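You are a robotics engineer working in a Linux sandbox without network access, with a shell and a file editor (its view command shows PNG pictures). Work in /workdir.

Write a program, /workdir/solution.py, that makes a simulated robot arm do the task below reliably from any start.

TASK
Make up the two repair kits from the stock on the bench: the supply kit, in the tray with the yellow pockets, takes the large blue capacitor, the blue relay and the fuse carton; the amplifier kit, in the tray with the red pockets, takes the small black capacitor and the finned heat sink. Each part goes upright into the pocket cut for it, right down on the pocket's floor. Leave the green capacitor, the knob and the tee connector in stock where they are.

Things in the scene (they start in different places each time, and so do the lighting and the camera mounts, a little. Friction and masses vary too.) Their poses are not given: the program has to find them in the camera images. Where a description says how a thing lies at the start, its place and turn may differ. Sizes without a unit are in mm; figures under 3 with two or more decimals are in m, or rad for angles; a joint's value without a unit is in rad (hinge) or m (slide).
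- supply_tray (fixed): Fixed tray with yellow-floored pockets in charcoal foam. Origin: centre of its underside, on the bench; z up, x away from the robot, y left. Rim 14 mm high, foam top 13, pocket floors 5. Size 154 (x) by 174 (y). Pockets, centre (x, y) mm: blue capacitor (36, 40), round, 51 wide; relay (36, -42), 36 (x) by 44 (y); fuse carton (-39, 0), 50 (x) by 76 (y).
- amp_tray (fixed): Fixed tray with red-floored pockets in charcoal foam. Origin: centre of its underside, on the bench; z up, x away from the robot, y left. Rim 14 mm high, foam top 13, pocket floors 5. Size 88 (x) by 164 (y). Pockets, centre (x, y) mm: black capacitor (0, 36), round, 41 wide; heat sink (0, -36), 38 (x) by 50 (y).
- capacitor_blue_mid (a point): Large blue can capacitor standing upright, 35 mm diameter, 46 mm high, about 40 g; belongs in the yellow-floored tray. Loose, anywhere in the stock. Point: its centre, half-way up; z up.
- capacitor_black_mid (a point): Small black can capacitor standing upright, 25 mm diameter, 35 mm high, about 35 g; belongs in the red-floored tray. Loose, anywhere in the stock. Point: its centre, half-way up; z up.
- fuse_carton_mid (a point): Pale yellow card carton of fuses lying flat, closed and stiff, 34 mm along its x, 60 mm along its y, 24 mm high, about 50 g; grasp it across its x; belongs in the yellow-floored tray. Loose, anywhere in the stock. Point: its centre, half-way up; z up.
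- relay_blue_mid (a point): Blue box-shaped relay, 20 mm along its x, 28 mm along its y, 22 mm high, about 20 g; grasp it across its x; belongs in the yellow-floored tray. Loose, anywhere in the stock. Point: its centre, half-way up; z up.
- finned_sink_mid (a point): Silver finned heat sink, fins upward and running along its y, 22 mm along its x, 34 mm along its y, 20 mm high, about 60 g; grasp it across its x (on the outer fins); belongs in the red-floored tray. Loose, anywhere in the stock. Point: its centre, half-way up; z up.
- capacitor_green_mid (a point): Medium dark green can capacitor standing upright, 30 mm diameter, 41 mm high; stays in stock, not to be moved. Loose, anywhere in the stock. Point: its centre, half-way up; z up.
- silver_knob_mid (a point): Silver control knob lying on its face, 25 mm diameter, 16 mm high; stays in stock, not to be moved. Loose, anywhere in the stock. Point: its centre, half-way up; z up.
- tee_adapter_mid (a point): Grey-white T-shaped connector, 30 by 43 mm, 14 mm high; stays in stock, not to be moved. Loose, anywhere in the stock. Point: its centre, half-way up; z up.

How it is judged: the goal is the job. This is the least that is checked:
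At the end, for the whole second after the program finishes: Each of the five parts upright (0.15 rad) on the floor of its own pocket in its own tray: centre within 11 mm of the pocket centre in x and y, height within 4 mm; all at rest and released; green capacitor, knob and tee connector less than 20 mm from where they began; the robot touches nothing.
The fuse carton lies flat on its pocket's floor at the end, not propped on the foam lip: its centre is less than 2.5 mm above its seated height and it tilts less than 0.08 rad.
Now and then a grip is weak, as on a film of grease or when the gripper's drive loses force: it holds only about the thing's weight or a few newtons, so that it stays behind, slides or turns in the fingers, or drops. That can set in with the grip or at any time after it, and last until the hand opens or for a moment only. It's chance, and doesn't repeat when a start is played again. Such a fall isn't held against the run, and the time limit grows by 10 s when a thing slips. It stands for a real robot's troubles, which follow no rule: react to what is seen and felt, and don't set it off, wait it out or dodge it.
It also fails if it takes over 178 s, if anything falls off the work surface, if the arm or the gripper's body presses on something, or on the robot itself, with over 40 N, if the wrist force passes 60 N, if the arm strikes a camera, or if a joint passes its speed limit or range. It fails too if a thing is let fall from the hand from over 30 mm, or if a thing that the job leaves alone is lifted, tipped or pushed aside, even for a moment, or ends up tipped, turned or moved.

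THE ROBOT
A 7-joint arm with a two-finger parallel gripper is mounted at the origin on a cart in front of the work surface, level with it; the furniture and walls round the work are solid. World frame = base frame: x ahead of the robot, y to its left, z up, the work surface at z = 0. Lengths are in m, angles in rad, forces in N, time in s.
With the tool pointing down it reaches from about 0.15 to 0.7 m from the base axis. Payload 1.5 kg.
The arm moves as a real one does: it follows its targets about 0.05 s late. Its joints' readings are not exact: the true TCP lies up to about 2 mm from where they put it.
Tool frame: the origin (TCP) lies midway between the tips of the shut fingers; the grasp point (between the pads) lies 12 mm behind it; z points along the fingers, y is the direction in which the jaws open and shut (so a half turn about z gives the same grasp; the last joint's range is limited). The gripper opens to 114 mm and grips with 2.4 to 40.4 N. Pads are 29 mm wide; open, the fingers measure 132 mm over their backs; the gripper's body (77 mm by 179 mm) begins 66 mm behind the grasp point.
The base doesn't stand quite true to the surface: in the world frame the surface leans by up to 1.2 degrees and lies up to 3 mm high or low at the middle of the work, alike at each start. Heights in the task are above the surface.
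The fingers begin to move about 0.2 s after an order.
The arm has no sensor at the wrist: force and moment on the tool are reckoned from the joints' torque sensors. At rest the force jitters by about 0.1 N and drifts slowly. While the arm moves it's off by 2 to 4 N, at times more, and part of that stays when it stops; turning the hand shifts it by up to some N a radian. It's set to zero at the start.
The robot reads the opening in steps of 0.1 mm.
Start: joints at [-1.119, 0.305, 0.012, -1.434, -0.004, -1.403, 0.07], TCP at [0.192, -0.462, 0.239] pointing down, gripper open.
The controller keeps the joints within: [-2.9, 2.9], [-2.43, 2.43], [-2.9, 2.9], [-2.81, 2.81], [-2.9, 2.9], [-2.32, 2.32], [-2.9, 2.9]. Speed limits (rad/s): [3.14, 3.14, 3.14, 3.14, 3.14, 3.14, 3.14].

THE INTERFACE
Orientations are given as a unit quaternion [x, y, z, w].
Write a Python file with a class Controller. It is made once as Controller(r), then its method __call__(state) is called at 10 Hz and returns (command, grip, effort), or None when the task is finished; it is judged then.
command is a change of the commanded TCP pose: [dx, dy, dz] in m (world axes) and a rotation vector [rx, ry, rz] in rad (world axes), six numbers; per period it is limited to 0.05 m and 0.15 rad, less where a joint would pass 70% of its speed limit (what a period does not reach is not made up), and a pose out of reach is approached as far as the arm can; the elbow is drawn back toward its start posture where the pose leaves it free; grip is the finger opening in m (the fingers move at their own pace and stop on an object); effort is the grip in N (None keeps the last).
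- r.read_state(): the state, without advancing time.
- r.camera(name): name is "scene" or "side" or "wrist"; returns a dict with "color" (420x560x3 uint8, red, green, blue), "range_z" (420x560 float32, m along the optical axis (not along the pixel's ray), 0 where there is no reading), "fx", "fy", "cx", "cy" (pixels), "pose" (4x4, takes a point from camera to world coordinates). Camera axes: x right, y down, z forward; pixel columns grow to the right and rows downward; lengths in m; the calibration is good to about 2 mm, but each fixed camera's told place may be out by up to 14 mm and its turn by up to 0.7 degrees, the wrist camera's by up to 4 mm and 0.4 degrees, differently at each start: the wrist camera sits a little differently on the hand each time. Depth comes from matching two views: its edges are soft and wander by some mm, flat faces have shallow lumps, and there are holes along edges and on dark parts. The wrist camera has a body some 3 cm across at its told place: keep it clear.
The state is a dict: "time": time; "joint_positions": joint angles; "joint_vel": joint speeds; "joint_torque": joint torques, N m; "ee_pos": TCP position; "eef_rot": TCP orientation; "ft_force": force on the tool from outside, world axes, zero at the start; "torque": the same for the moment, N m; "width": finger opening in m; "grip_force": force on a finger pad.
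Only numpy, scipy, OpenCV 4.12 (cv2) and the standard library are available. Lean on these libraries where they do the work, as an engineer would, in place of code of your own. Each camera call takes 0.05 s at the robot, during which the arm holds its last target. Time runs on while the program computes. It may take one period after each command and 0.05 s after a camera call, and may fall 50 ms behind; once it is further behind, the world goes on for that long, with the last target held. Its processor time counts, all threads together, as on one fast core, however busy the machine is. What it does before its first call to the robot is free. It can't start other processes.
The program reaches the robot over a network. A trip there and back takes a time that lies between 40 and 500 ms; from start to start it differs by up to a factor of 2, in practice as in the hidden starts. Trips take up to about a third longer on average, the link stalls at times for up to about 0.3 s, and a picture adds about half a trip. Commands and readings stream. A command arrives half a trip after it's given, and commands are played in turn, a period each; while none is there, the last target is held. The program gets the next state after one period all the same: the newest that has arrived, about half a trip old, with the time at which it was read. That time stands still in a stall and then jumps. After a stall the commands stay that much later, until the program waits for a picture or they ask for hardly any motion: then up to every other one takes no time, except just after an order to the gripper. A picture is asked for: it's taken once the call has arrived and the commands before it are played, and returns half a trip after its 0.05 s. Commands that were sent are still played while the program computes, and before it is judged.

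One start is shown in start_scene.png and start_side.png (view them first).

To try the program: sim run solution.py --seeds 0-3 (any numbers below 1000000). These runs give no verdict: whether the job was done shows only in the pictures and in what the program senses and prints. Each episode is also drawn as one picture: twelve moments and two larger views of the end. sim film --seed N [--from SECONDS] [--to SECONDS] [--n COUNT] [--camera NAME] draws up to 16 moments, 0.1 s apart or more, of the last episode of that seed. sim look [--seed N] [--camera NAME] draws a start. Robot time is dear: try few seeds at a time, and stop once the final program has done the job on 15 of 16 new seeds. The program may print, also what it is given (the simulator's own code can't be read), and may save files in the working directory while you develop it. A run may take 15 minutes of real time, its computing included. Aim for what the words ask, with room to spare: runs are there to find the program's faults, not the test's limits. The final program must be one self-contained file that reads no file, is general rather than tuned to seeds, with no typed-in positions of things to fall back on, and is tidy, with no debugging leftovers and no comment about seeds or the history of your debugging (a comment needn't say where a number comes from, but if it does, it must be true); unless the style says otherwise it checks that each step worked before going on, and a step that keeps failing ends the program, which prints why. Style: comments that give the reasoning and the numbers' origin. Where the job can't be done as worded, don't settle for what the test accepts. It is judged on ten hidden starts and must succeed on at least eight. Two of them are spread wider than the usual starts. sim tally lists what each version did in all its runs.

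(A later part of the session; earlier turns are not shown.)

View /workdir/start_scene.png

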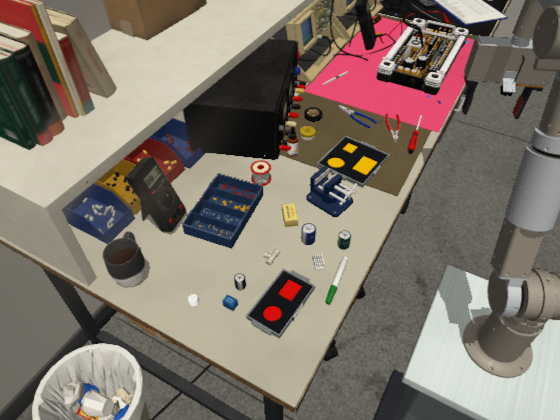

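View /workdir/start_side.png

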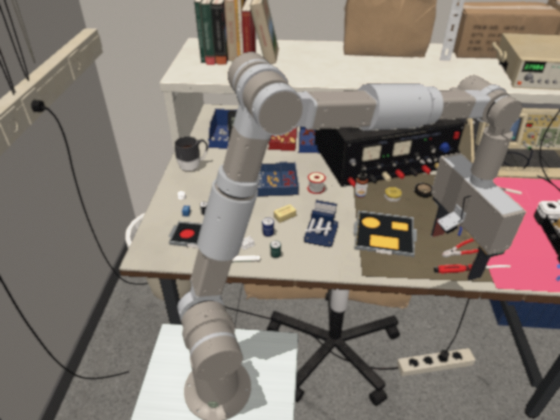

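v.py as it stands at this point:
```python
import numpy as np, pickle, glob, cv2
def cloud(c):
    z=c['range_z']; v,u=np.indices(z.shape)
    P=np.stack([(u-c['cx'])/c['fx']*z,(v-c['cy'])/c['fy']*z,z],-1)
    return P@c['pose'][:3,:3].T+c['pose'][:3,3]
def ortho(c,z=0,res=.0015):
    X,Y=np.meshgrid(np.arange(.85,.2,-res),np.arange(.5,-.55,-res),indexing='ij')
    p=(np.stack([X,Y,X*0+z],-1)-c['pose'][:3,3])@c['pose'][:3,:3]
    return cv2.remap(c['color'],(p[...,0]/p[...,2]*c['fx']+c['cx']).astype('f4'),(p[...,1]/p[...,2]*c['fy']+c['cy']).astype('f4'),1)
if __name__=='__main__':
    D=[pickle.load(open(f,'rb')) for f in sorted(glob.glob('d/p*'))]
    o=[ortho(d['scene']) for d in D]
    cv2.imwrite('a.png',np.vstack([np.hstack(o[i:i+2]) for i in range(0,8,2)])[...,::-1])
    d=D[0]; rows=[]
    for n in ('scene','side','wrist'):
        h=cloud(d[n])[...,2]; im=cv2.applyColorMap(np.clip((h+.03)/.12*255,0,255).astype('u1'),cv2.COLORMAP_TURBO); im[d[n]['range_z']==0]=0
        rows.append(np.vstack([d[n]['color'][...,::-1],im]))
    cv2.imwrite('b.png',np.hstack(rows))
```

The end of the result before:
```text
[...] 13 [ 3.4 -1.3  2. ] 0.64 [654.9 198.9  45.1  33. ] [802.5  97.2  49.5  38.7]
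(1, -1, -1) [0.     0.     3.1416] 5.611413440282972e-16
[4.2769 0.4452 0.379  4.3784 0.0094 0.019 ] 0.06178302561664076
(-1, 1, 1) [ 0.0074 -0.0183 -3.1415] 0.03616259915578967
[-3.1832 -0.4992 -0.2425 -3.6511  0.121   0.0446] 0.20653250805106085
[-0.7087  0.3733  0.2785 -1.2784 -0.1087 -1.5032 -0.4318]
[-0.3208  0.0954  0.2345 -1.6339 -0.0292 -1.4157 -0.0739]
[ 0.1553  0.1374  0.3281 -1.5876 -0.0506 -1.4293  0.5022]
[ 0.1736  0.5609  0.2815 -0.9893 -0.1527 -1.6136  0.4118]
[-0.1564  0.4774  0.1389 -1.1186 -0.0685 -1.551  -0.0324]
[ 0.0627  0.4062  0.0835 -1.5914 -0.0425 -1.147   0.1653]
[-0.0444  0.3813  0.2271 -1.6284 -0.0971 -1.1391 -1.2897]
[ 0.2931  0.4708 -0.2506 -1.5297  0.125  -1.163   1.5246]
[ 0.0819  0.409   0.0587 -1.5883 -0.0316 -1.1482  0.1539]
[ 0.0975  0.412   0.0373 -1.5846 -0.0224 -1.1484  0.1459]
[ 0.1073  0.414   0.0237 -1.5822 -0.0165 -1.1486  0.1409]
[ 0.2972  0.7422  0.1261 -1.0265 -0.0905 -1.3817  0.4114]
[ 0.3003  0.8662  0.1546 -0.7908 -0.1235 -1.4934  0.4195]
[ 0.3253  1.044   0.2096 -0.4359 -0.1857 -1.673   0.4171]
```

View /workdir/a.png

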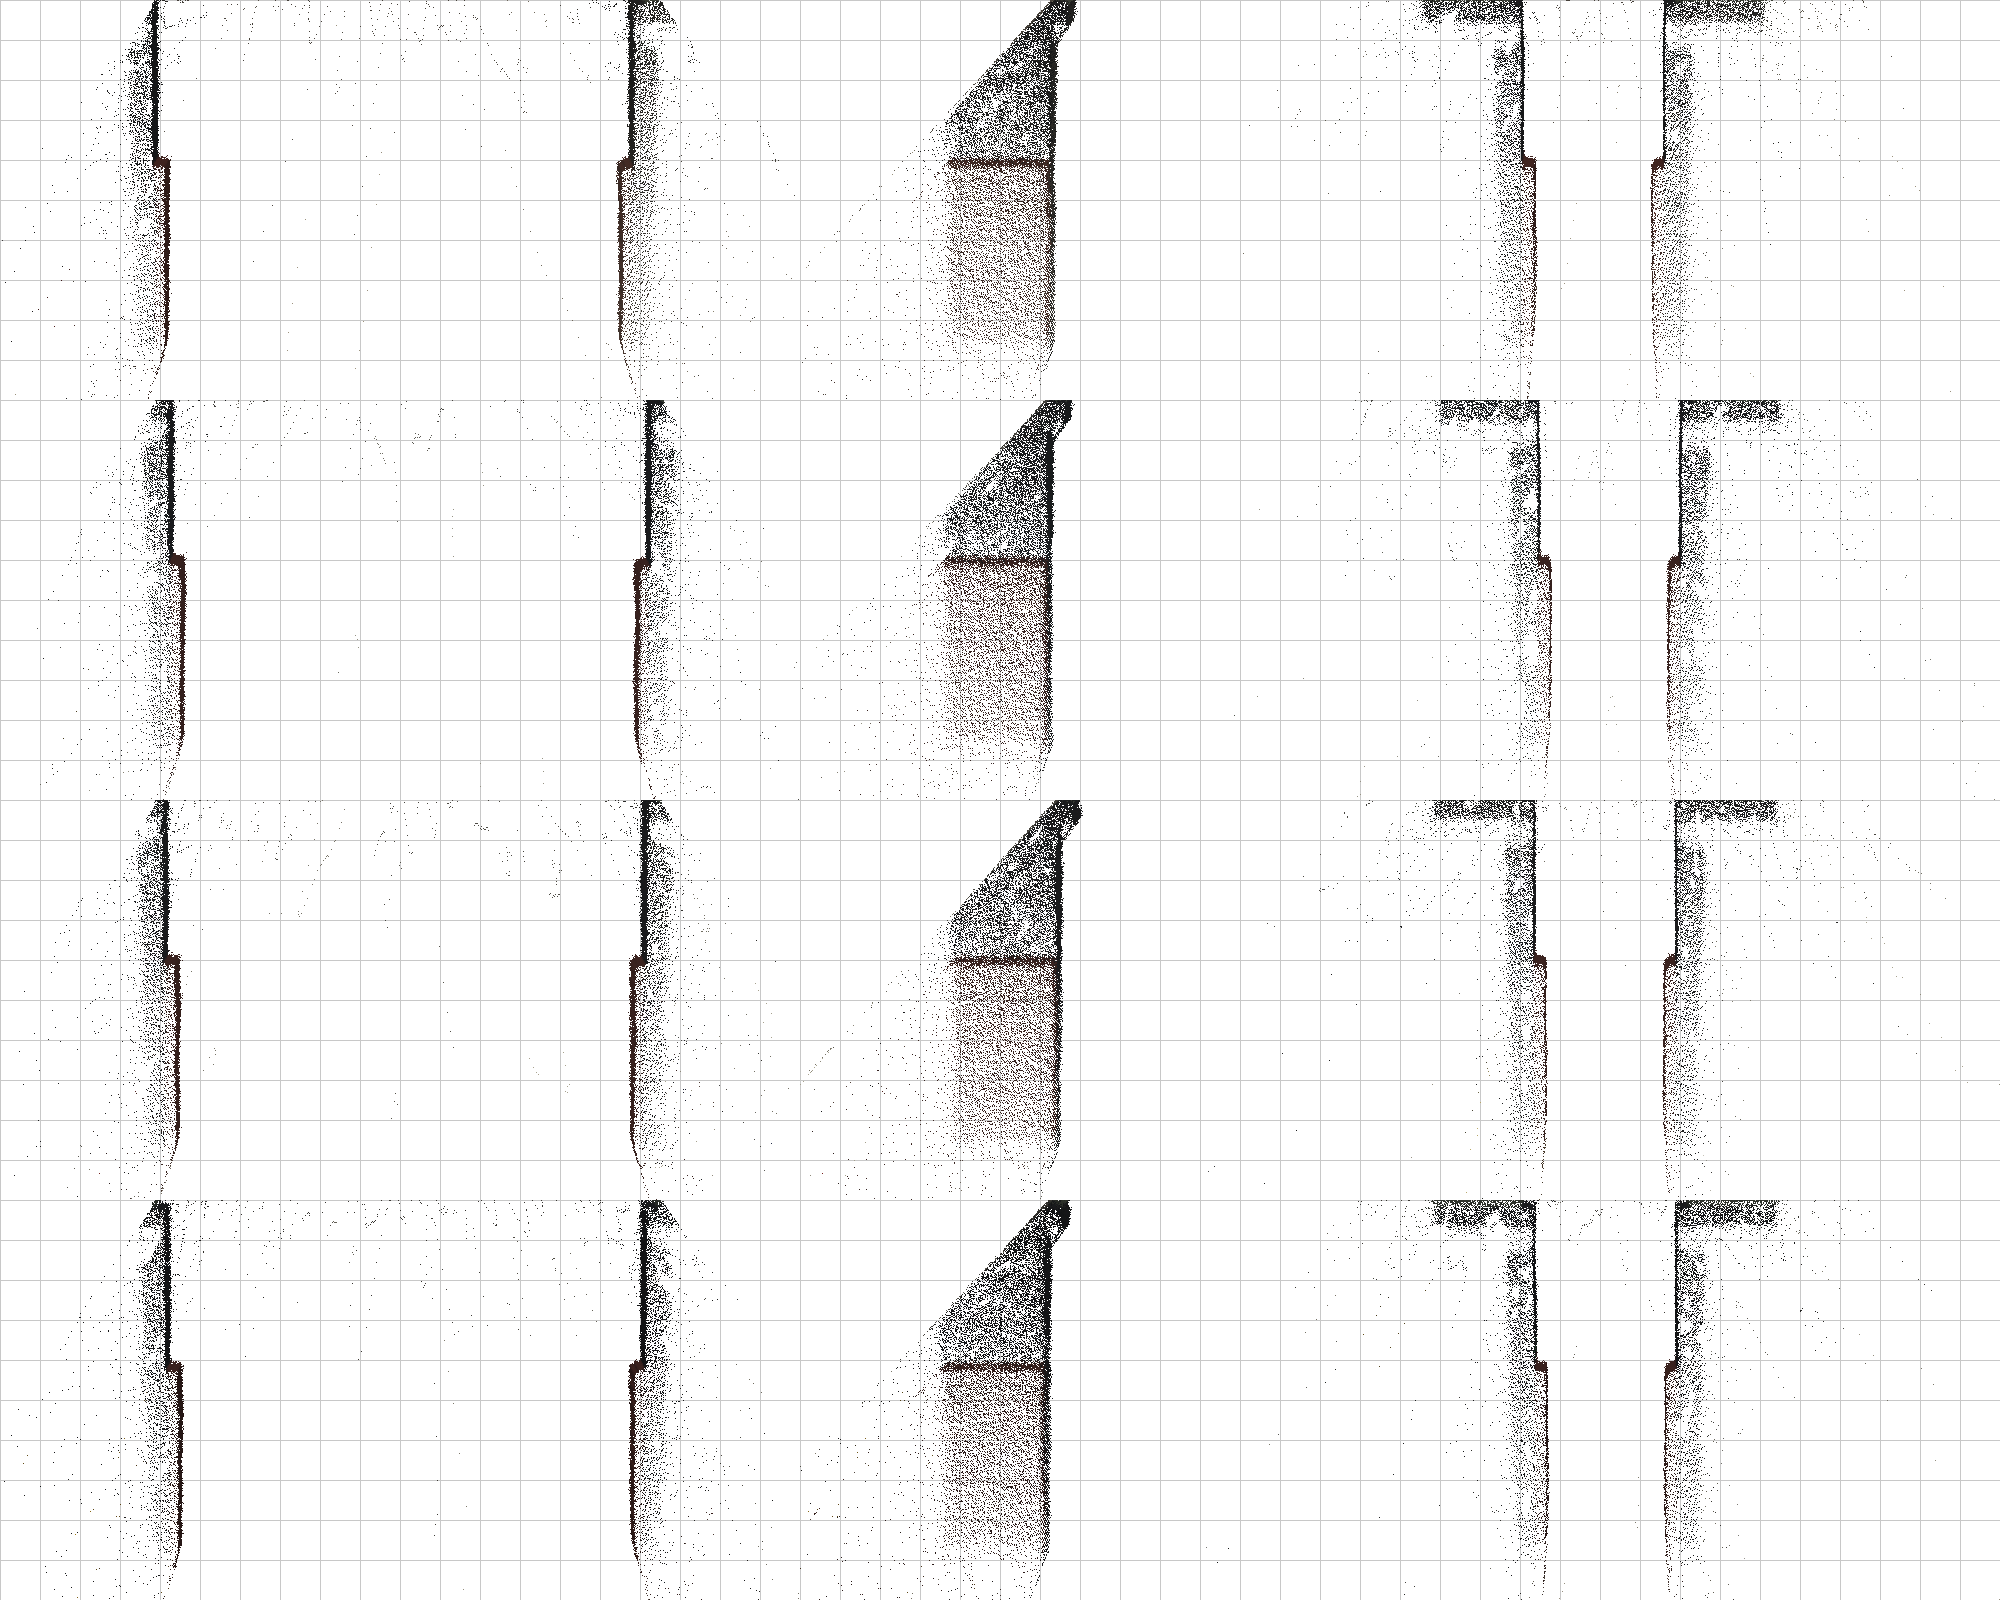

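```bash
cd /workdir; cat > v5.py <<'E'
from v import *
from scipy.spatial.transform import Rotation as R
np.set_printoptions(linewidth=200,suppress=True,precision=4)
def T(st):
    T=np.eye(4);T[:3,:3]=R.from_quat(st['eef_rot']).as_matrix();T[:3,3]=st['ee_pos'];return T
for f in sorted(glob.glob('d/s_*')):
    log,pics=pickle.load(open(f,'rb'))
    M=np.linalg.inv(T(pics[10]['st']))@pics[10]['pose']
    for i in (0,3,5):
        c=dict(pics[i]);c['pose']=M;P=cloud(c)[c['range_z']>0];x,y,z=P.T
        k=(z>-.04)&(z<-.015)&(abs(x)<.008)&(abs(abs(y)-.057)<.008)
        a,b=np.median(y[k&(y>0)]),np.median(y[k&(y<0)]);y0=(a+b)/2;o=abs(y-y0)-(a-b)/2
        x0=np.median(x[(z>-.04)&(z<-.015)&(o>.002)&(o<.006)&(x>.005)])
        z0=np.median(z[(abs(z+.05)<.008)&(o>.001)&(o<.002)&(abs(x)<.008)])
        print(np.array([x0,y0,z0,a-b])*1e3)
P=cloud(pics[0]);k=(abs(P[...,0]-.47)<.08)&(abs(P[...,1]+.2)<.06)&(pics[0]['range_z']>.25);print('vise',np.percentile(P[k][:,2],[90,97,99.5]))
q=np.array([l[0]['joint_positions'] for l in log]);p=np.array([l[0]['ee_pos'] for l in log])
s=[1,1,1,-1,1,-1,1];Rs=[];A=R.identity(len(q))
for j in range(7): A=A*R.from_euler('zy'[j%2],(s[j]*q[:,j])[:,None]);Rs.append(A.as_matrix())
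ix=[(0,0),(0,1),(0,2),(1,0),(2,0),(2,1),(2,2),(3,0),(4,0),(4,1),(4,2),(5,0),(6,0),(6,1),(6,2)]
B=np.stack([Rs[j][:,:,k] for j,k in ix],2).reshape(-1,len(ix))
x=np.linalg.lstsq(B,p.ravel(),rcond=None)[0];print(dict(zip(ix,x.round(4).tolist())),abs(B@x-p.ravel()).max())
for f in sorted(glob.glob('d/p*')):
    c=pickle.load(open(f,'rb'))['scene'];P=cloud(c)[c['range_z']>0];k=(abs(P[:,2]-.26)<.03)&(abs(P[:,1]-.1)<.2)&(P[:,0]>.7);print('shelf',np.percentile(P[k,0],2))
E
python3 v5.py
```

View /workdir/pics/film_12_0.png

```text
[ 12.8304  -1.6153 -49.3443 113.1855]
[ 12.8658  -1.5605 -49.4298 113.3032]
[ 13.0719  -1.5213 -49.4038 113.4862]
[ 12.3128   2.3903 -49.6906 113.4678]
[ 12.1051   2.371  -49.606  113.4905]
[ 12.2452   2.4287 -49.584  113.6379]
[ 14.3958   1.2759 -49.8599 113.8585]
[ 14.3589   1.3182 -49.7616 113.7249]
[ 14.4997   1.3251 -49.7608 113.8283]
[ 11.6985   1.5921 -48.4307 113.0791]
[ 11.5727   1.6757 -48.4315 113.0597]
[ 11.6003   1.5939 -48.5116 113.0134]
vise [0.0787 0.0803 0.0813]
{(0, 0): -0.0, (0, 1): 0.0577, (0, 2): 0.202, (1, 0): 0.0, (2, 0): -0.0, (2, 1): -0.0562, (2, 2): 0.4384, (3, 0): 0.0, (4, 0): -0.0, (4, 1): -0.0347, (4, 2): 0.3718, (5, 0): -0.0, (6, 0): 0.0, (6, 1): 0.0, (6, 2): 0.3193} 9.43689570931383e-16
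shelf 0.8524970860356289
shelf 0.835434416958135
shelf 0.840383747595517
shelf 0.84647495986684
shelf 0.8513711767401171
shelf 0.8530325860762804
shelf 0.8410241963316367
shelf 0.8333877239047167
```

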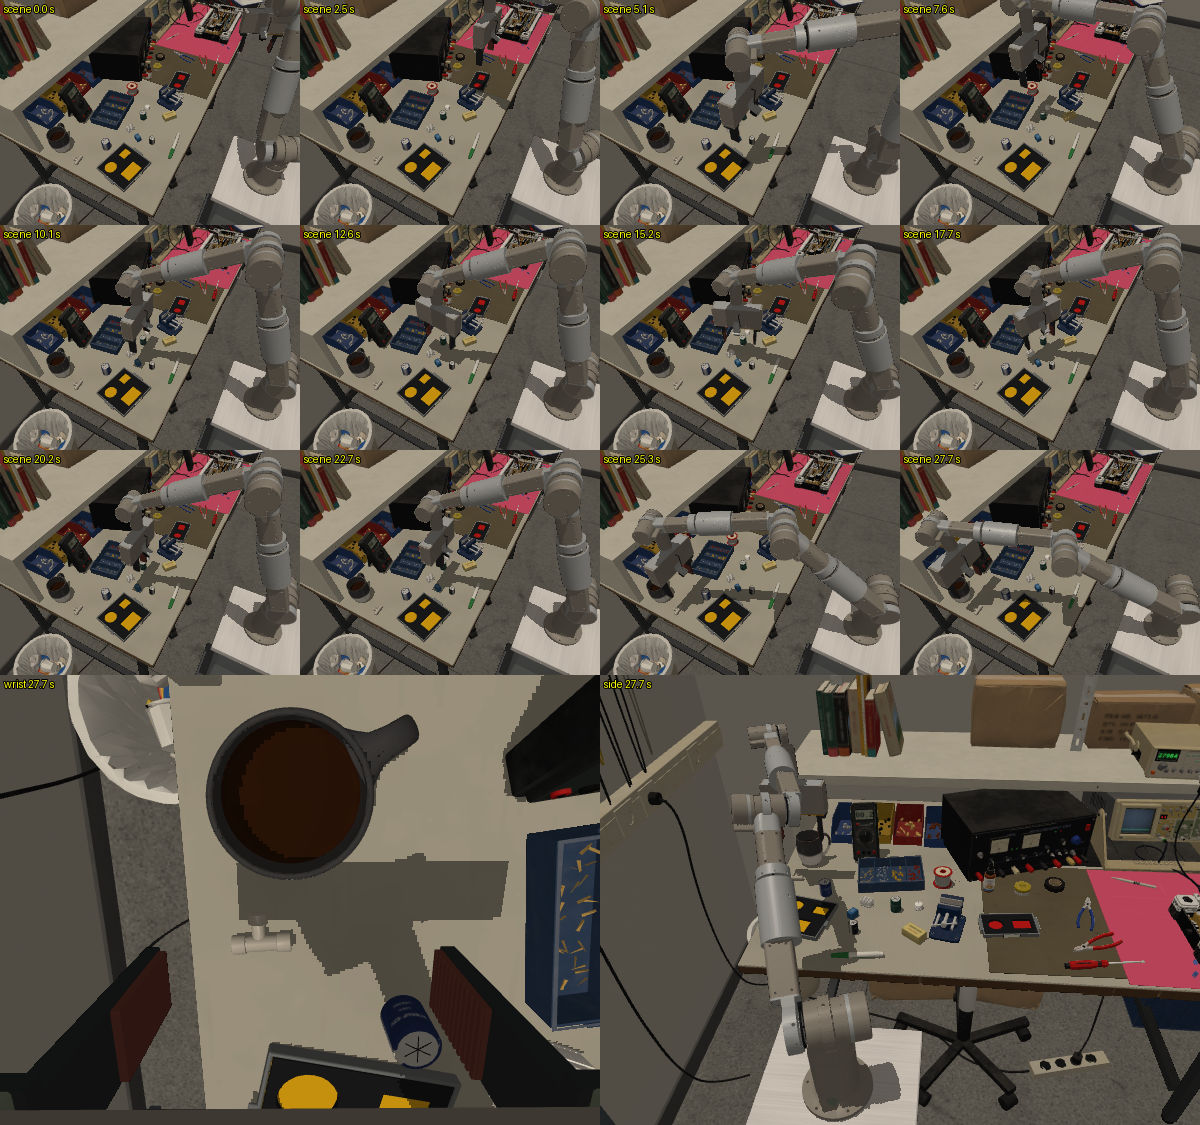

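```bash
cd /workdir; cat > part1.py <<'E'
"""Make up two repair kits: five parts from the bench into the pockets of two trays.

The wrist camera does the measuring: the fixed cameras may be 14 mm out, and a pocket leaves
only 8 mm round its part. A sweep over the bench finds the trays, the parts and the obstacles.
Each part is then looked at from close by, grasped, carried low, measured again in the hand,
set down by touch and checked in its pocket. If a step fails, the part is looked for afresh.

Lengths are in m, angles in rad, forces in N. Sizes are from the task sheet unless marked
as measured. Steps that take time are generators that yield one command per period.
"""
from dataclasses import dataclass
from itertools import permutations

import cv2
import numpy as np
from scipy import ndimage, sparse
from scipy.sparse.csgraph import dijkstra
from scipy.spatial import cKDTree
from scipy.spatial.transform import Rotation

cv2.setNumThreads(1)  # processor time is counted over all threads

PERIOD = 0.1
UP = np.array([0.0, 0.0, 1.0])


# ------------------------------------------------------------------------------- the job

@dataclass(frozen=True)
class Kind:
    name: str
    size: tuple           # along its own x, y, z
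    round: bool
    colour: str           # "blue", "yellow" or "plain"
    tray: str = None      # None: stays in stock
    pocket: tuple = None  # centre in the tray's frame


KIT = (
    Kind("blue capacitor", (0.035, 0.035, 0.046), True, "blue", "supply", (0.036, 0.040)),
    Kind("black capacitor", (0.025, 0.025, 0.035), True, "plain", "amplifier", (0.0, 0.036)),
    Kind("fuse carton", (0.034, 0.060, 0.024), False, "yellow", "supply", (-0.039, 0.0)),
    Kind("relay", (0.020, 0.028, 0.022), False, "blue", "supply", (0.036, -0.042)),
    Kind("heat sink", (0.022, 0.034, 0.020), False, "plain", "amplifier", (0.0, -0.036)),
)
STOCK = (
    Kind("green capacitor", (0.030, 0.030, 0.041), True, "plain"),
    Kind("knob", (0.025, 0.025, 0.016), True, "plain"),
    Kind("tee connector", (0.030, 0.043, 0.014), False, "plain"),
)
FLOOR_HUE = {"supply": 48.0, "amplifier": 0.0}  # degrees, measured
POCKET_PLAY = 0.008   # every pocket is 16 mm wider than its part
POCKET_DEPTH = 0.008  # foam top 13 mm, floor 5 mm


class StepFailed(Exception):
    """A step did not have the result it should; the message says what was found."""


@dataclass
class Pose:
    pos: np.ndarray
    rot: Rotation

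    def __mul__(self, other):
        return Pose(self.apply(other.pos), self.rot * other.rot)

    def inv(self):
        return Pose(-self.rot.inv().apply(self.pos), self.rot.inv())

    def apply(self, points):
        return np.asarray(points) @ self.rot.as_matrix().T + self.pos

    def axis(self, i):
        return self.rot.as_matrix()[:, i]

    def raised(self, dz):
        return Pose(self.pos + dz * UP, self.rot)

    def at_height(self, z):
        return self.raised(z - self.pos[2])

    @property
    def yaw(self):
        """Heading, taken from the y axis, which stays level when the hand pitches."""
        y = self.axis(1)
        return np.arctan2(y[0], -y[1]) if self.axis(2)[2] < 0 else np.arctan2(-y[0], y[1])

    @property
    def tilt(self):
        return np.arccos(np.clip(self.axis(2)[2], -1, 1))


def turn(axis, angle):
    return Rotation.from_euler(axis, angle)


def pointing_down(yaw):
    """Hand orientation with the camera's side (tool x) facing `yaw`."""
    return turn("z", yaw) * turn("x", np.pi)


def wrap(angle, period=2 * np.pi):
    return (angle + period / 2) % period - period / 2


def unit(vector):
    return vector / np.linalg.norm(vector)


def frame(y, z):
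    """Rotation with the given z axis and, as nearly as possible, the given y axis."""
    x = unit(np.cross(y, z))
    return Rotation.from_matrix(np.column_stack([x, np.cross(z, x), z]))


def box_distance(points, low, high):
    """Signed distance from points to an axis-aligned box (negative inside)."""
    gap = np.maximum(np.asarray(low) - points, points - np.asarray(high))
    return np.linalg.norm(np.maximum(gap, 0), axis=-1) + np.minimum(gap.max(axis=-1), 0)


def thin_out(points, cell=0.003):
    """Keep one point per cube of side `cell`."""
    key = np.floor(points / cell).astype(np.int64) @ np.array([1 << 40, 1 << 20, 1])
    return points[np.unique(key, return_index=True)[1]]


# ---------------------------------------------------------------------------- perception

def camera_pose(picture):
    return Pose(picture["pose"][:3, 3], Rotation.from_matrix(picture["pose"][:3, :3]))


def back_project(picture):
    """Points in the camera's frame, and a mask of those that can be trusted.

    Holes take the nearest reading so that they do not split things. Readings on a depth step
    hang in mid-air: a slope over 4 (a face seen at more than 76 degrees) is not trusted.
    """
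    hole = picture["range_z"] <= 0
    nearest = ndimage.distance_transform_edt(hole, return_distances=False, return_indices=True)
    depth = cv2.medianBlur(picture["range_z"][tuple(nearest)], 3)
    step = cv2.morphologyEx(depth, cv2.MORPH_GRADIENT, np.ones((3, 3), np.uint8))
    smooth = step / 2 < 4 * depth / picture["fx"]
    v, u = np.indices(depth.shape)
    points = np.dstack([(u - picture["cx"]) / picture["fx"] * depth,
                        (v - picture["cy"]) / picture["fy"] * depth, depth])
    return points, smooth & ~hole


def grow(mask, pixels):
    kernel = cv2.getStructuringElement(cv2.MORPH_ELLIPSE, (2 * pixels + 1,) * 2)
    return cv2.dilate(mask.astype(np.uint8), kernel) > 0


def blobs(mask, least, most):
    """Masks of the connected patches with a pixel count in the given range."""
    opened = cv2.morphologyEx(mask.astype(np.uint8), cv2.MORPH_OPEN, np.ones((3, 3), np.uint8))
    count, labels, stats, _ = cv2.connectedComponentsWithStats(opened)
    return [labels == i for i in range(1, count) if least <= stats[i, cv2.CC_STAT_AREA] <= most]


def mount_error(picture, mount):
    """How far the wrist camera misplaces things near the open fingers, in the tool frame.

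    The pads' faces lie evenly about y = 0. Measured over several starts, the fingers' edges on
    the camera's side lie at x = 13.4 mm and the pads' upper shoulders at z = -49.3 mm.
    """
    x, y, z = mount.apply(back_project(picture)[0][picture["range_z"] > 0]).T
    middle = (z > -0.040) & (z < -0.015)
    pads = middle & (abs(x) < 0.008) & (abs(abs(y) - 0.057) < 0.008)
    left, right = np.median(y[pads & (y > 0)]), np.median(y[pads & (y < 0)])
    behind_pad = abs(y - (left + right) / 2) - (left - right) / 2
    edge = middle & (x > 0.005) & (abs(behind_pad - 0.004) < 0.002)
    shoulder = (abs(z + 0.050) < 0.008) & (abs(x) < 0.008) & (abs(behind_pad - 0.0015) < 0.0005)
    error = np.array([np.median(x[edge]) - 0.0134, (left + right) / 2,
                      np.median(z[shoulder]) + 0.0493])
    if not np.linalg.norm(error) < 0.010:  # the sheet allows 4 mm + 0.4 degrees + 2 mm
        raise StepFailed("the wrist camera does not see the fingers where they should be")
    return error


class View:
    """A wrist picture as world points, with heights above the bench and colour classes."""

    def __init__(self, picture, tool, mount):
        points, trusted = back_project(picture)
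        self.tool = tool
        self.eye = tool.apply(mount.pos)
        self.in_tool = mount.apply(points)
        self.points = tool.apply(self.in_tool)
        self.trusted = trusted
        # Whatever is level with the fingers is the hand itself, or in it.
        self.hidden = grow(self.in_tool[..., 2] < 0.010, 5)
        self.hidden[[0, -1], :] = self.hidden[:, [0, -1]] = True
        self.valid = trusted & ~self.hidden
        self.bench = self._fit_bench()
        self.height = self.points[..., 2] - self.bench_z(self.points)
        # Hue and saturation hold up in the hand's shadow; brightness does not.
        hsv = cv2.cvtColor(picture["color"].astype(np.float32) / 255, cv2.COLOR_RGB2HSV)
        self.hue, self.saturation, self.brightness = cv2.split(hsv)

    def _fit_bench(self):
        points = self.points[self.valid & (abs(self.points[..., 2]) < 0.012)][::23]
        if len(points) < 100:
            return np.zeros(3)
        terms = np.column_stack([points[:, :2], np.ones(len(points))])
        plane = np.array([0.0, 0.0, np.median(points[:, 2])])
        for band in (0.005, 0.003, 0.002, 0.0015):
            near = abs(terms @ plane - points[:, 2]) < band
            plane = np.linalg.lstsq(terms[near], points[near, 2], rcond=None)[0]
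        return plane

    def bench_z(self, points):
        return points[..., :2] @ self.bench[:2] + self.bench[2]

    def coloured(self, hue, spread, saturation, where=...):
        return (abs(wrap(self.hue[where] - hue, 360)) < spread) & (self.saturation[where] > saturation)


@dataclass
class Thing:
    """A raised patch of a view, described by its uppermost face."""
    face: Pose          # centre of the face; z is its normal, y its longer side
    size: np.ndarray    # the face's shorter and longer side
    fill: float         # share of that rectangle which its outline covers (a disc: 0.79)
    height: float       # of the face's centre above the bench
    colours: dict       # share of the patch's pixels in each colour class
    points: np.ndarray
    mask: np.ndarray


def cone_of_normals(slope, step=0.05):
    a, b = np.meshgrid(*[np.arange(-slope, slope + step / 2, step)] * 2)
    normals = np.column_stack([a.ravel(), b.ravel(), np.ones(a.size)])
    return normals / np.linalg.norm(normals, axis=1, keepdims=True)


def describe(view, mask, normals):
    """Fit the top face: of the planes resting on the patch, the one most points lie on."""
    points = view.points[mask & view.valid]
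    if len(points) < 60 or np.ptp(points[:, :2], axis=0).max() > 0.085:  # carton: 69 mm across
        return None
    along = points[::1 + len(points) // 600] @ normals.T
    level = np.percentile(along, 90, axis=0)
    best = np.argmax(np.exp(-((along - level) / 0.0015) ** 2).sum(axis=0))
    axes = frame(np.array([0.0, 1.0, 0.0]), normals[best])
    local = axes.inv().apply(points)
    # Edges are rounded off by the depth camera, so the outline is taken 5 mm down.
    top = local[local[:, 2] > level[best] - 0.005]
    angles = np.radians(np.arange(0, 180, 1.5))
    low, high = np.percentile(top[:, :2] @ [np.cos(angles), np.sin(angles)], [1, 99], axis=0)
    span = high - low
    quarter = len(angles) // 2
    area = ndimage.gaussian_filter1d(span[:quarter] * span[quarter:], 2, mode="wrap")
    short, long = sorted(np.argmin(area) + np.array([0, quarter]), key=lambda i: span[i])
    sides = {i: np.array([np.cos(angles[i]), np.sin(angles[i]), 0.0]) for i in (short, long)}
    centre = axes.apply(sum(sides[i] * (low[i] + high[i]) / 2 for i in sides) + level[best] * UP)
    size = span[[short, long]]
    outline = cv2.convexHull(top[:, :2].astype(np.float32))
    return Thing(face=Pose(centre, frame(axes.apply(sides[long]), normals[best])), size=size,
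                 fill=cv2.contourArea(outline) / size.prod(), height=centre[2] - view.bench_z(centre),
                 colours={"blue": view.coloured(218, 30, 0.3, mask).mean(),
                          "yellow": view.coloured(48, 16, 0.33, mask).mean()},
                 points=thin_out(points), mask=mask)


def standing_things(view):
    """Everything of a part's size that stands in full view.

    The scene is cut at 8 mm, under the lowest part, and at 18 mm, which frees a part that
    adjoins a tray (14 mm).
    """
    border = grow(view.hidden, 2)
    masks = [mask for cut in (0.008, 0.018)
             for mask in blobs((view.height > cut) & ~view.hidden, 150, 12000)
             if not (mask & border).any()]
    return [thing for mask in masks if (thing := describe(view, mask, UP[None]))]


def pocket_floors(view, tray):
    """Centre and area of each patch of the tray's floor colour that is in full view.

    The near wall hides a strip of the floor. What is left is centred on the pocket when it is
    projected to half the pocket's depth.
    """
    border = grow(view.hidden | (view.height > 0.020), 2)
    floors = []
    for mask in blobs(view.coloured(FLOOR_HUE[tray], 16, 0.55) & ~view.hidden, 400, 20000):
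        if (mask & border).any() or not 0.0 < np.median(view.height[mask]) < 0.010:
            continue
        z = np.median(view.points[mask][:, 2])
        rays = view.points[mask] - view.eye
        flat = (view.eye + rays * (z + POCKET_DEPTH / 2 - view.eye[2]) / rays[:, 2:])[:, :2]
        moments = cv2.moments(cv2.convexHull((flat * 1000).astype(np.float32)))
        centre = np.array([moments["m10"], moments["m01"]]) / moments["m00"] / 1000
        floors.append((np.append(centre, z), moments["m00"] / 1e6))
    return floors


def find_tray(view, tray):
    """Pose of the tray at the level of its pockets' floors, or None if it is not in view."""
    kinds = [kind for kind in KIT if kind.tray == tray]
    layout = np.array([complex(*kind.pocket) for kind in kinds])
    areas = np.array([np.prod(np.add(kind.size[:2], 2 * POCKET_PLAY)) * (np.pi / 4 if kind.round else 1)
                      for kind in kinds])
    fits = []
    for floors in permutations(pocket_floors(view, tray), len(kinds)):
        centres = np.array([centre for centre, _ in floors])
        share = np.array([area for _, area in floors]) / areas
        seen = centres[:, 0] + 1j * centres[:, 1]
        yaw = np.angle(np.vdot(layout - layout.mean(), seen - seen.mean()))
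        origins = seen - layout * np.exp(1j * yaw)
        origin = origins.mean()
        if abs(origins - origin).max() < 0.003 and share.min() > 0.7 and share.max() < 1.15:
            pose = Pose(np.array([origin.real, origin.imag, centres[:, 2].mean()]), turn("z", yaw))
            fits.append((np.ptp(share), pose))
    return min(fits, key=lambda fit: fit[0])[1] if fits else None

E
cat > t1.py <<'E'
from part1 import *
import pickle,glob,time
np.set_printoptions(linewidth=200,suppress=True,precision=1)
for f in sorted(glob.glob('d/s_*')):
    log,pics=pickle.load(open(f,'rb'));st=pics[10]['st']
    M=Pose(st['ee_pos'],Rotation.from_quat(st['eef_rot'])).inv()*camera_pose(pics[10])
    e=mount_error(pics[0],M);print(f,e*1e3);M2=Pose(M.pos-e,M.rot);rows=[]
    for i in (0,1,2,3,4,5,6,7,11):
        t=time.process_time();v=View(pics[i],camera_pose(pics[i])*M.inv(),M2);t1=time.process_time()
        for th in standing_things(v): 
            if th.size[0]>.014: rows.append((round(th.face.pos[0]*33),round(th.face.pos[1]*33),i,th))
        for tr in FLOOR_HUE:
            p=find_tray(v,tr)
            if p: print(i,tr,p.pos*1e3,round(p.yaw,3),'t %.2f %.2f'%(t1-t,time.process_time()-t1))
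    last=None
    for a,b,i,th in sorted(rows,key=lambda r:r[:3]):
        if (a,b,i)!=last and f<'d/s_17146': print(i,th.face.pos[:2]*1e3,th.size*1e3,'h%.1f f%.2f yaw%.0f b%.2f y%.2f'%(th.height*1e3,th.fill,np.degrees(th.face.yaw)%180,th.colours['blue'],th.colours['yellow']))
        last=(a,b,i)
E
python3 t1.py
```

```text
d/s_17144297.pkl [-0.5 -1.6 -0. ]
0 supply [ 484.7 -380.6    3.9] 0.195 t 0.18 0.18
2 amplifier [436.9 230.4   6.4] -0.039 t 0.04 0.04
3 amplifier [437.9 230.7   7.6] -0.039 t 0.03 0.04
0 [424.6 -98.2] [25.5 41.2] h13.8 f0.79 yaw9 b0.00 y0.00
1 [423.8 -99.5] [25.6 40.4] h14.0 f0.79 yaw3 b0.00 y0.00
2 [423.8 -99.5] [26.2 40.4] h13.7 f0.76 yaw4 b0.00 y0.00
4 [418.7 -99.7] [29.3 35.1] h13.5 f0.78 yaw147 b0.00 y0.00
6 [426.4 -98.2] [25.9 39.8] h13.8 f0.77 yaw9 b0.00 y0.00
0 [ 511.5 -124.7] [17.5 25.2] h23.1 f1.01 yaw140 b0.85 y0.00
1 [ 510.5 -122.4] [16.8 23.8] h23.0 f1.04 yaw138 b0.64 y0.00
3 [ 512.3 -121.1] [16.6 25.4] h22.6 f1.02 yaw140 b0.50 y0.00
4 [ 512.8 -122.3] [16.9 25.7] h22.6 f1.00 yaw141 b0.60 y0.00
5 [ 512.1 -121.7] [17.6 25.3] h22.8 f1.03 yaw138 b0.53 y0.00
1 [529.8  15.1] [18.7 21.2] h34.9 f0.90 yaw159 b0.00 y0.00
2 [529.2  17. ] [20.6 21. ] h35.0 f0.88 yaw3 b0.00 y0.00
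1 [515.1  98.7] [32.9 55.5] h24.9 f1.06 yaw81 b0.00 y0.95
2 [515.2 100. ] [30.8 56.6] h25.0 f1.04 yaw81 b0.00 y0.93
3 [517.4  99.4] [32.4 57.4] h24.8 f1.06 yaw81 b0.00 y0.92
5 [516.9  98.7] [31.8 57. ] h24.9 f1.04 yaw83 b0.00 y0.95
6 [517.2  98.5] [30.8 55.7] h24.9 f1.06 yaw81 b0.00 y0.92
7 [517.   99.2] [31.3 55.7] h24.8 f1.05 yaw81 b0.00 y0.94
4 [531.5  15.4] [19.5 22.4] h34.9 f0.89 yaw18 b0.00 y0.00
5 [532.1  16.1] [19.8 21.5] h34.8 f0.89 yaw78 b0.00 y0.00
6 [531.4  17. ] [19.9 21. ] h34.7 f0.89 yaw13 b0.00 y0.00
7 [531.3  16.1] [20.1 21.3] h34.8 f0.91 yaw146 b0.00 y0.00
0 [580.5 -91.5] [29.3 29.9] h46.1 f0.91 yaw12 b0.19 y0.00
3 [582.9 -88.2] [28.4 30.7] h45.5 f0.89 yaw27 b0.00 y0.00
4 [582.3 -89.9] [27.9 28.7] h45.7 f0.88 yaw150 b0.00 y0.00
5 [582.1 -88.8] [29.1 31.2] h45.8 f0.91 yaw170 b0.00 y0.00
6 [581.9 -88.6] [29.  29.8] h45.6 f0.92 yaw27 b0.12 y0.00
3 [574.4 -26.5] [23.7 25.2] h40.5 f0.90 yaw156 b0.00 y0.00
4 [574.3 -28.8] [24.1 25.9] h40.7 f0.89 yaw54 b0.00 y0.00
5 [574.6 -27.2] [24.4 25.2] h40.8 f0.92 yaw160 b0.00 y0.00
6 [574.7 -27.2] [24.1 26.5] h40.7 f0.89 yaw24 b0.00 y0.00
7 [574.4 -27.6] [25.3 25.9] h40.6 f0.90 yaw159 b0.00 y0.00
3 [622.9 213.2] [19.5 21.1] h16.4 f0.91 yaw68 b0.00 y0.00
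11 [624.5 214.3] [18.7 19.7] h16.6 f0.90 yaw68 b0.00 y0.00
4 [ 693.1 -189.8] [49.9 50.7] h46.4 f0.90 yaw63 b0.00 y0.00
d/s_17145209.pkl [-1.1  2.4 -0.4]
0 amplifier [ 504.8 -372.3    2.9] 0.102 t 0.14 0.13
2 supply [499.  202.6   5.6] -0.212 t 0.03 0.02
3 supply [499.5 203.1   6.7] -0.214 t 0.03 0.05
0 [ 448.3 -119.1] [30.7 57. ] h25.0 f1.04 yaw142 b0.00 y0.94
1 [ 447.8 -118.1] [29.9 55.7] h25.1 f1.06 yaw142 b0.00 y0.88
3 [ 448.8 -117.9] [29.6 56.7] h24.8 f1.04 yaw144 b0.00 y0.92
4 [ 449.3 -118. ] [30.5 56.7] h25.1 f1.05 yaw142 b0.00 y0.92
1 [454.   46.2] [19.6 20.6] h35.3 f0.91 yaw33 b0.00 y0.00
2 [453.7  47.5] [19.6 19.7] h35.0 f0.89 yaw40 b0.00 y0.00
3 [455.5  47.1] [18.5 20.1] h34.6 f0.90 yaw132 b0.00 y0.00
5 [455.9  46.6] [19.6 20.2] h34.7 f0.91 yaw72 b0.00 y0.00
6 [455.5  46. ] [19.9 21.8] h35.0 f0.92 yaw129 b0.00 y0.00
7 [456.3  45.8] [19.8 21. ] h34.8 f0.91 yaw38 b0.00 y0.00
1 [515.9  59.8] [17.2 25.8] h23.0 f1.02 yaw58 b0.84 y0.00
2 [516.7  61. ] [16.8 24.7] h22.7 f1.06 yaw58 b0.88 y0.00
3 [517.9  60. ] [17.5 24.2] h22.8 f1.02 yaw56 b0.85 y0.00
4 [517.8  59.5] [18.  25.8] h23.3 f1.00 yaw56 b0.81 y0.00
5 [517.9  59. ] [16.9 25.5] h22.9 f1.02 yaw60 b0.83 y0.00
6 [517.5  58.6] [18.1 24.9] h23.0 f1.01 yaw57 b0.84 y0.00
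7 [518.8  58.7] [17.3 24.9] h23.0 f1.03 yaw58 b0.87 y0.00
1 [554.9 -58.3] [23.7 24.3] h41.2 f0.92 yaw126 b0.00 y0.00
3 [557.1 -57.2] [23.5 27.1] h40.7 f0.90 yaw150 b0.00 y0.00
4 [557.1 -59.2] [23.3 24.6] h40.9 f0.89 yaw105 b0.00 y0.00
5 [557.1 -58. ] [25.2 25.7] h41.0 f0.89 yaw156 b0.00 y0.00
6 [556.  -58.9] [24.9 25.3] h40.8 f0.90 yaw25 b0.00 y0.00
7 [557.3 -58.2] [25.  25.1] h40.9 f0.90 yaw51 b0.00 y0.00
0 [ 569.7 -123.7] [19.7 19.8] h16.5 f0.89 yaw164 b0.00 y0.00
3 [ 569.2 -122.5] [19.2 19.4] h16.2 f0.89 yaw146 b0.00 y0.00
4 [ 570.  -123.1] [19. 19.] h16.4 f0.89 yaw52 b0.00 y0.00
5 [ 569.7 -122.3] [19.4 19.8] h16.5 f0.90 yaw34 b0.00 y0.00
6 [ 569.3 -124.6] [19.  19.1] h16.6 f0.88 yaw22 b0.00 y0.00
3 [573.7  26.7] [20.6 32.7] h14.5 f1.05 yaw159 b0.00 y0.00
4 [573.8  28.8] [20.6 31.9] h17.4 f1.02 yaw160 b0.00 y0.00
6 [574.4  26. ] [19.5 31.2] h18.4 f1.05 yaw159 b0.00 y0.00
7 [578.3  27.8] [15.3 32.3] h16.8 f0.96 yaw159 b0.00 y0.00
11 [574.7  27.4] [20.8 29.4] h17.9 f1.16 yaw159 b0.00 y0.00
3 [617.1 158.3] [28.2 28.9] h45.8 f0.92 yaw120 b0.28 y0.00
4 [616.2 156.6] [29.4 29.5] h45.8 f0.92 yaw21 b0.48 y0.00
5 [616.4 156.6] [30.1 31.3] h46.0 f0.91 yaw166 b0.43 y0.00
11 [617.8 158.3] [28.8 30.6] h45.8 f0.90 yaw117 b0.39 y0.00
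4 [ 692.8 -189.1] [50. 50.] h46.7 f0.90 yaw68 b0.00 y0.00
3 [688.2 267.7] [26.8 41.5] h13.8 f0.82 yaw1 b0.00 y0.00
11 [689.5 267. ] [26.4 41.5] h14.1 f0.82 yaw1 b0.00 y0.00
d/s_17146977.pkl [ 1.   1.3 -0.5]
0 supply [ 475.9 -380.4    2.3] 0.034 t 0.11 0.11
2 amplifier [406.2 213.    4.8] -0.152 t 0.03 0.03
3 amplifier [406.  213.5   6.1] -0.153 t 0.03 0.05
d/s_17147435.pkl [-1.7  1.6  0.9]
0 amplifier [ 496.3 -377.7    4.9] -0.199 t 0.10 0.13
2 supply [415.1 189.8   6.4] -0.184 t 0.03 0.03
3 supply [416.1 191.2   7.3] -0.185 t 0.03 0.03
```

```bash
cd /workdir; python3 - <<'E'
s=open('part1.py').read()
s=s.replace('''def back_project(picture):''','''def back_project(picture, bridge=1):''')
s=s.replace('''    step = cv2.morph''','''    depth = cv2.morphologyEx(depth, cv2.MORPH_OPEN, disc(bridge))
    step = cv2.morph''')
s=s.replace('''do not split things. Readings on a depth step
    hang in mid-air: a slope over 4 (a face seen at more than 76 degrees) is not trusted.''','''do not split things, and slots up to `bridge`
    pixels wide are covered over. Readings on a depth step hang in mid-air: a slope over 4
    (a face seen at more than 76 degrees) is not trusted.''')
s=s.replace('''def grow(mask, pixels):
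    kernel = cv2.getStructuringElement(cv2.MORPH_ELLIPSE, (2 * pixels + 1,) * 2)
    return cv2.dilate(mask.astype(np.uint8), kernel) > 0''','''def disc(width):
    return cv2.getStructuringElement(cv2.MORPH_ELLIPSE, (width | 1, width | 1))


def grow(mask, pixels):
    return cv2.dilate(mask.astype(np.uint8), disc(2 * pixels)) > 0''')
s=s.replace('''        points, trusted = back_project(picture)
        self.tool = tool
        self.eye = tool.apply(mount.pos)
''','''        self.tool = tool
        self.eye = tool.apply(mount.pos)
        # Bridging 5 mm turns the heat sink's fins into one top face.
        points, trusted = back_project(picture, int(0.005 * picture["fx"] / self.eye[2]))
''')
s=s.replace("points = view.points[mask & view.valid]","points = view.points[mask]")
open('part1.py','w').write(s)
E
sed -i "s/and f<'d\/s_17146'/and (th.height<.0215 or i in(3,5))/" t1.py; python3 t1.py
```

```text
d/s_17144297.pkl [-0.5 -1.6 -0. ]
0 supply [ 484.7 -380.6    4.1] 0.195 t 0.16 0.19
2 amplifier [436.9 230.4   6.5] -0.039 t 0.04 0.04
3 amplifier [438.  230.7   7.7] -0.038 t 0.04 0.06
0 [424.4 -97.7] [26.3 43.9] h13.6 f0.76 yaw4 b0.00 y0.00
1 [423.5 -99.1] [26.1 41.4] h13.8 f0.78 yaw6 b0.00 y0.00
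2 [ 423.6 -100. ] [26.6 41.4] h13.6 f0.79 yaw4 b0.00 y0.00
4 [423.2 -98.5] [26.9 42. ] h13.5 f0.77 yaw6 b0.00 y0.00
6 [ 418.1 -100.3] [32.3 36.2] h13.6 f0.79 yaw146 b0.00 y0.00
3 [ 511.5 -122.4] [18.3 28.3] h22.5 f1.03 yaw140 b0.50 y0.00
5 [ 511.4 -122.8] [19.4 27.8] h22.6 f1.04 yaw138 b0.53 y0.00
3 [516.5  99.4] [33.2 59.1] h24.7 f1.06 yaw81 b0.00 y0.91
5 [516.4  99.2] [33.1 58.3] h24.8 f1.07 yaw81 b0.00 y0.95
5 [531.5  16. ] [21.1 22.8] h34.7 f0.92 yaw78 b0.00 y0.00
3 [582.2 -89.3] [30.2 32.1] h45.4 f0.93 yaw20 b0.00 y0.00
5 [582.  -89.2] [30.4 32.2] h45.7 f0.94 yaw180 b0.00 y0.00
3 [574.1 -27.2] [25.1 26.7] h40.4 f0.93 yaw156 b0.00 y0.00
5 [574.3 -27.5] [25.8 26.9] h40.7 f0.93 yaw160 b0.00 y0.00
3 [622.6 213.4] [20.4 21.9] h16.3 f0.91 yaw68 b0.00 y0.00
11 [623.7 214.3] [20.3 21.1] h16.4 f0.90 yaw74 b0.00 y0.00
3 [682.8 170.4] [21.4 31.1] h12.6 f1.04 yaw166 b0.00 y0.00
11 [683.1 170.6] [21.1 31.3] h16.9 f1.09 yaw166 b0.00 y0.00
d/s_17145209.pkl [-1.1  2.4 -0.4]
0 amplifier [ 504.9 -372.3    3. ] 0.102 t 0.15 0.16
2 supply [499.  202.6   5.7] -0.212 t 0.04 0.03
3 supply [499.5 203.1   6.8] -0.214 t 0.04 0.07
3 [ 447.9 -118.7] [31.7 59.2] h24.7 f1.05 yaw144 b0.00 y0.92
3 [454.2  46.5] [20.4 22.7] h34.5 f0.90 yaw126 b0.00 y0.00
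5 [455.   46.8] [21.  22.5] h34.6 f0.93 yaw79 b0.00 y0.00
3 [516.9  59.5] [19.2 26.4] h22.7 f1.02 yaw57 b0.86 y0.00
5 [517.1  59.3] [18.8 27.5] h22.8 f1.03 yaw58 b0.83 y0.00
3 [556.5 -58. ] [25.3 29. ] h40.6 f0.91 yaw153 b0.00 y0.00
5 [556.8 -58.4] [26.5 27.1] h40.9 f0.92 yaw174 b0.00 y0.00
0 [ 569.3 -123.1] [19.9 21. ] h16.4 f0.91 yaw171 b0.00 y0.00
3 [ 569.4 -123.9] [19.5 22. ] h16.1 f0.93 yaw168 b0.00 y0.00
4 [ 569.5 -123.6] [20.3 20.8] h16.3 f0.90 yaw54 b0.00 y0.00
5 [ 569.5 -123.3] [20.5 21.9] h16.4 f0.94 yaw18 b0.00 y0.00
6 [ 569.3 -125.7] [20.8 20.8] h16.4 f0.96 yaw78 b0.00 y0.00
3 [573.   26.7] [22.1 33.4] h14.4 f1.05 yaw159 b0.00 y0.00
4 [573.1  29.1] [22.2 32.6] h17.3 f1.02 yaw160 b0.00 y0.00
5 [574.3  27.9] [21.5 31.7] h16.7 f1.09 yaw159 b0.00 y0.00
6 [574.8  25.2] [21.1 33.1] h18.3 f1.06 yaw160 b0.00 y0.00
7 [576.7  29.4] [20.4 33.3] h16.2 f1.07 yaw159 b0.00 y0.00
11 [573.1  25.4] [22.7 34.1] h17.8 f1.07 yaw158 b0.00 y0.00
3 [616.7 158.4] [30.1 30.4] h45.7 f0.92 yaw128 b0.28 y0.00
5 [616.5 157.1] [31.2 32.5] h45.8 f0.96 yaw150 b0.43 y0.00
3 [688.2 268.3] [26.8 42.7] h13.7 f0.80 yaw1 b0.00 y0.00
11 [689.2 267.8] [27.2 43.3] h13.9 f0.81 yaw3 b0.00 y0.00
d/s_17146977.pkl [ 1.   1.3 -0.5]
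0 supply [ 475.9 -380.4    2.5] 0.034 t 0.16 0.13
2 amplifier [406.2 213.    5. ] -0.152 t 0.04 0.04
3 amplifier [406.1 213.5   6.2] -0.153 t 0.04 0.07
3 [ 464.9 -107.4] [28.6 31.6] h45.9 f0.96 yaw146 b0.49 y0.00
3 [445.   66.7] [34.7 57.1] h25.0 f1.08 yaw33 b0.00 y0.93
5 [446.1  67. ] [33.8 58.7] h25.0 f1.08 yaw32 b0.00 y0.94
1 [483.  -33.9] [26.5 40.7] h14.0 f0.78 yaw18 b0.00 y0.00
2 [474.9 -37.3] [34.1 35.5] h14.0 f0.77 yaw162 b0.00 y0.00
4 [475.9 -36. ] [33.1 34.8] h13.6 f0.78 yaw158 b0.00 y0.00
5 [476.6 -37.1] [32.7 35.3] h14.1 f0.81 yaw158 b0.00 y0.00
6 [484.1 -35.8] [26.8 43.1] h14.0 f0.78 yaw18 b0.00 y0.00
7 [484.3 -33.3] [27.2 42.2] h14.0 f0.82 yaw21 b0.00 y0.00
3 [562.5 -43.9] [21.5 23.4] h34.7 f0.90 yaw129 b0.00 y0.00
5 [562.5 -43.6] [21.8 22.9] h34.8 f0.91 yaw138 b0.00 y0.00
3 [564.8  43.1] [19.7 20. ] h16.3 f0.90 yaw78 b0.00 y0.00
4 [563.7  44. ] [20.8 21.2] h16.3 f0.89 yaw76 b0.00 y0.00
5 [565.2  43.4] [20.1 20.6] h16.5 f0.90 yaw45 b0.00 y0.00
6 [565.2  43.1] [20.4 21.9] h16.4 f0.91 yaw4 b0.00 y0.00
7 [566.4  44.2] [20.3 20.6] h16.5 f0.95 yaw52 b0.00 y0.00
3 [ 600.6 -102.2] [19.5 28.3] h22.6 f1.02 yaw4 b0.84 y0.00
5 [ 601.4 -101.9] [18.5 27.2] h22.8 f1.09 yaw4 b0.83 y0.00
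3 [662.8 201.7] [21.7 32.1] h14.7 f1.02 yaw110 b0.00 y0.00
11 [663.  201.3] [21.  32.6] h16.0 f1.07 yaw108 b0.00 y0.00
3 [654.4 273. ] [25.8 27.9] h41.0 f0.91 yaw12 b0.00 y0.00
d/s_17147435.pkl [-1.7  1.6  0.9]
0 amplifier [ 496.4 -377.7    5. ] -0.199 t 0.16 0.19
2 supply [415.1 189.8   6.5] -0.184 t 0.04 0.04
3 supply [416.2 191.2   7.4] -0.185 t 0.04 0.04
0 [423.1 -43.3] [19.6 22.9] h17.0 f0.91 yaw16 b0.00 y0.00
1 [421.7 -43. ] [18.4 21.8] h16.6 f0.88 yaw78 b0.00 y0.00
2 [418.9 -43.2] [19.5 21.2] h16.2 f0.90 yaw141 b0.00 y0.00
4 [421.7 -41.5] [20.7 22.7] h16.5 f0.88 yaw63 b0.00 y0.00
5 [422.1 -41.9] [20.8 21.5] h16.2 f0.94 yaw114 b0.00 y0.00
7 [421.8 -40.6] [20.7 21.9] h16.3 f0.90 yaw114 b0.00 y0.00
0 [ 452.6 -119.1] [27.1 42.3] h13.7 f0.79 yaw30 b0.00 y0.00
1 [ 451.5 -119.4] [26.8 41.1] h13.9 f0.76 yaw29 b0.00 y0.00
3 [ 451.2 -117.6] [28.  42.6] h13.0 f0.77 yaw30 b0.00 y0.00
4 [ 446.4 -121.4] [33.1 34.3] h13.6 f0.81 yaw170 b0.00 y0.00
3 [483.2 -65.1] [19.9 25.5] h22.5 f1.06 yaw36 b0.86 y0.00
5 [500.7  23.5] [31.7 57.9] h24.8 f1.08 yaw94 b0.00 y0.93
5 [ 583.6 -129.9] [22.9 23.2] h34.5 f0.95 yaw156 b0.00 y0.00
3 [568.4  70.7] [21.8 31.2] h17.4 f1.05 yaw39 b0.00 y0.00
4 [568.5  71.7] [21.  34.1] h13.2 f1.03 yaw42 b0.00 y0.00
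5 [568.9  71.6] [20.7 32.8] h15.4 f1.07 yaw40 b0.00 y0.00
6 [571.  70.] [20.9 32.8] h16.0 f1.05 yaw38 b0.00 y0.00
7 [569.5  72.6] [22.6 32.1] h18.3 f1.07 yaw40 b0.00 y0.00
4 [ 675.4 -104.6] [21.4 23.5] h12.4 f0.69 yaw134 b0.06 y0.00
3 [658.7 136.2] [24.4 26.2] h40.5 f0.92 yaw102 b0.00 y0.00
3 [654.1 197.5] [29.7 30.9] h45.5 f0.90 yaw79 b0.21 y0.00
```

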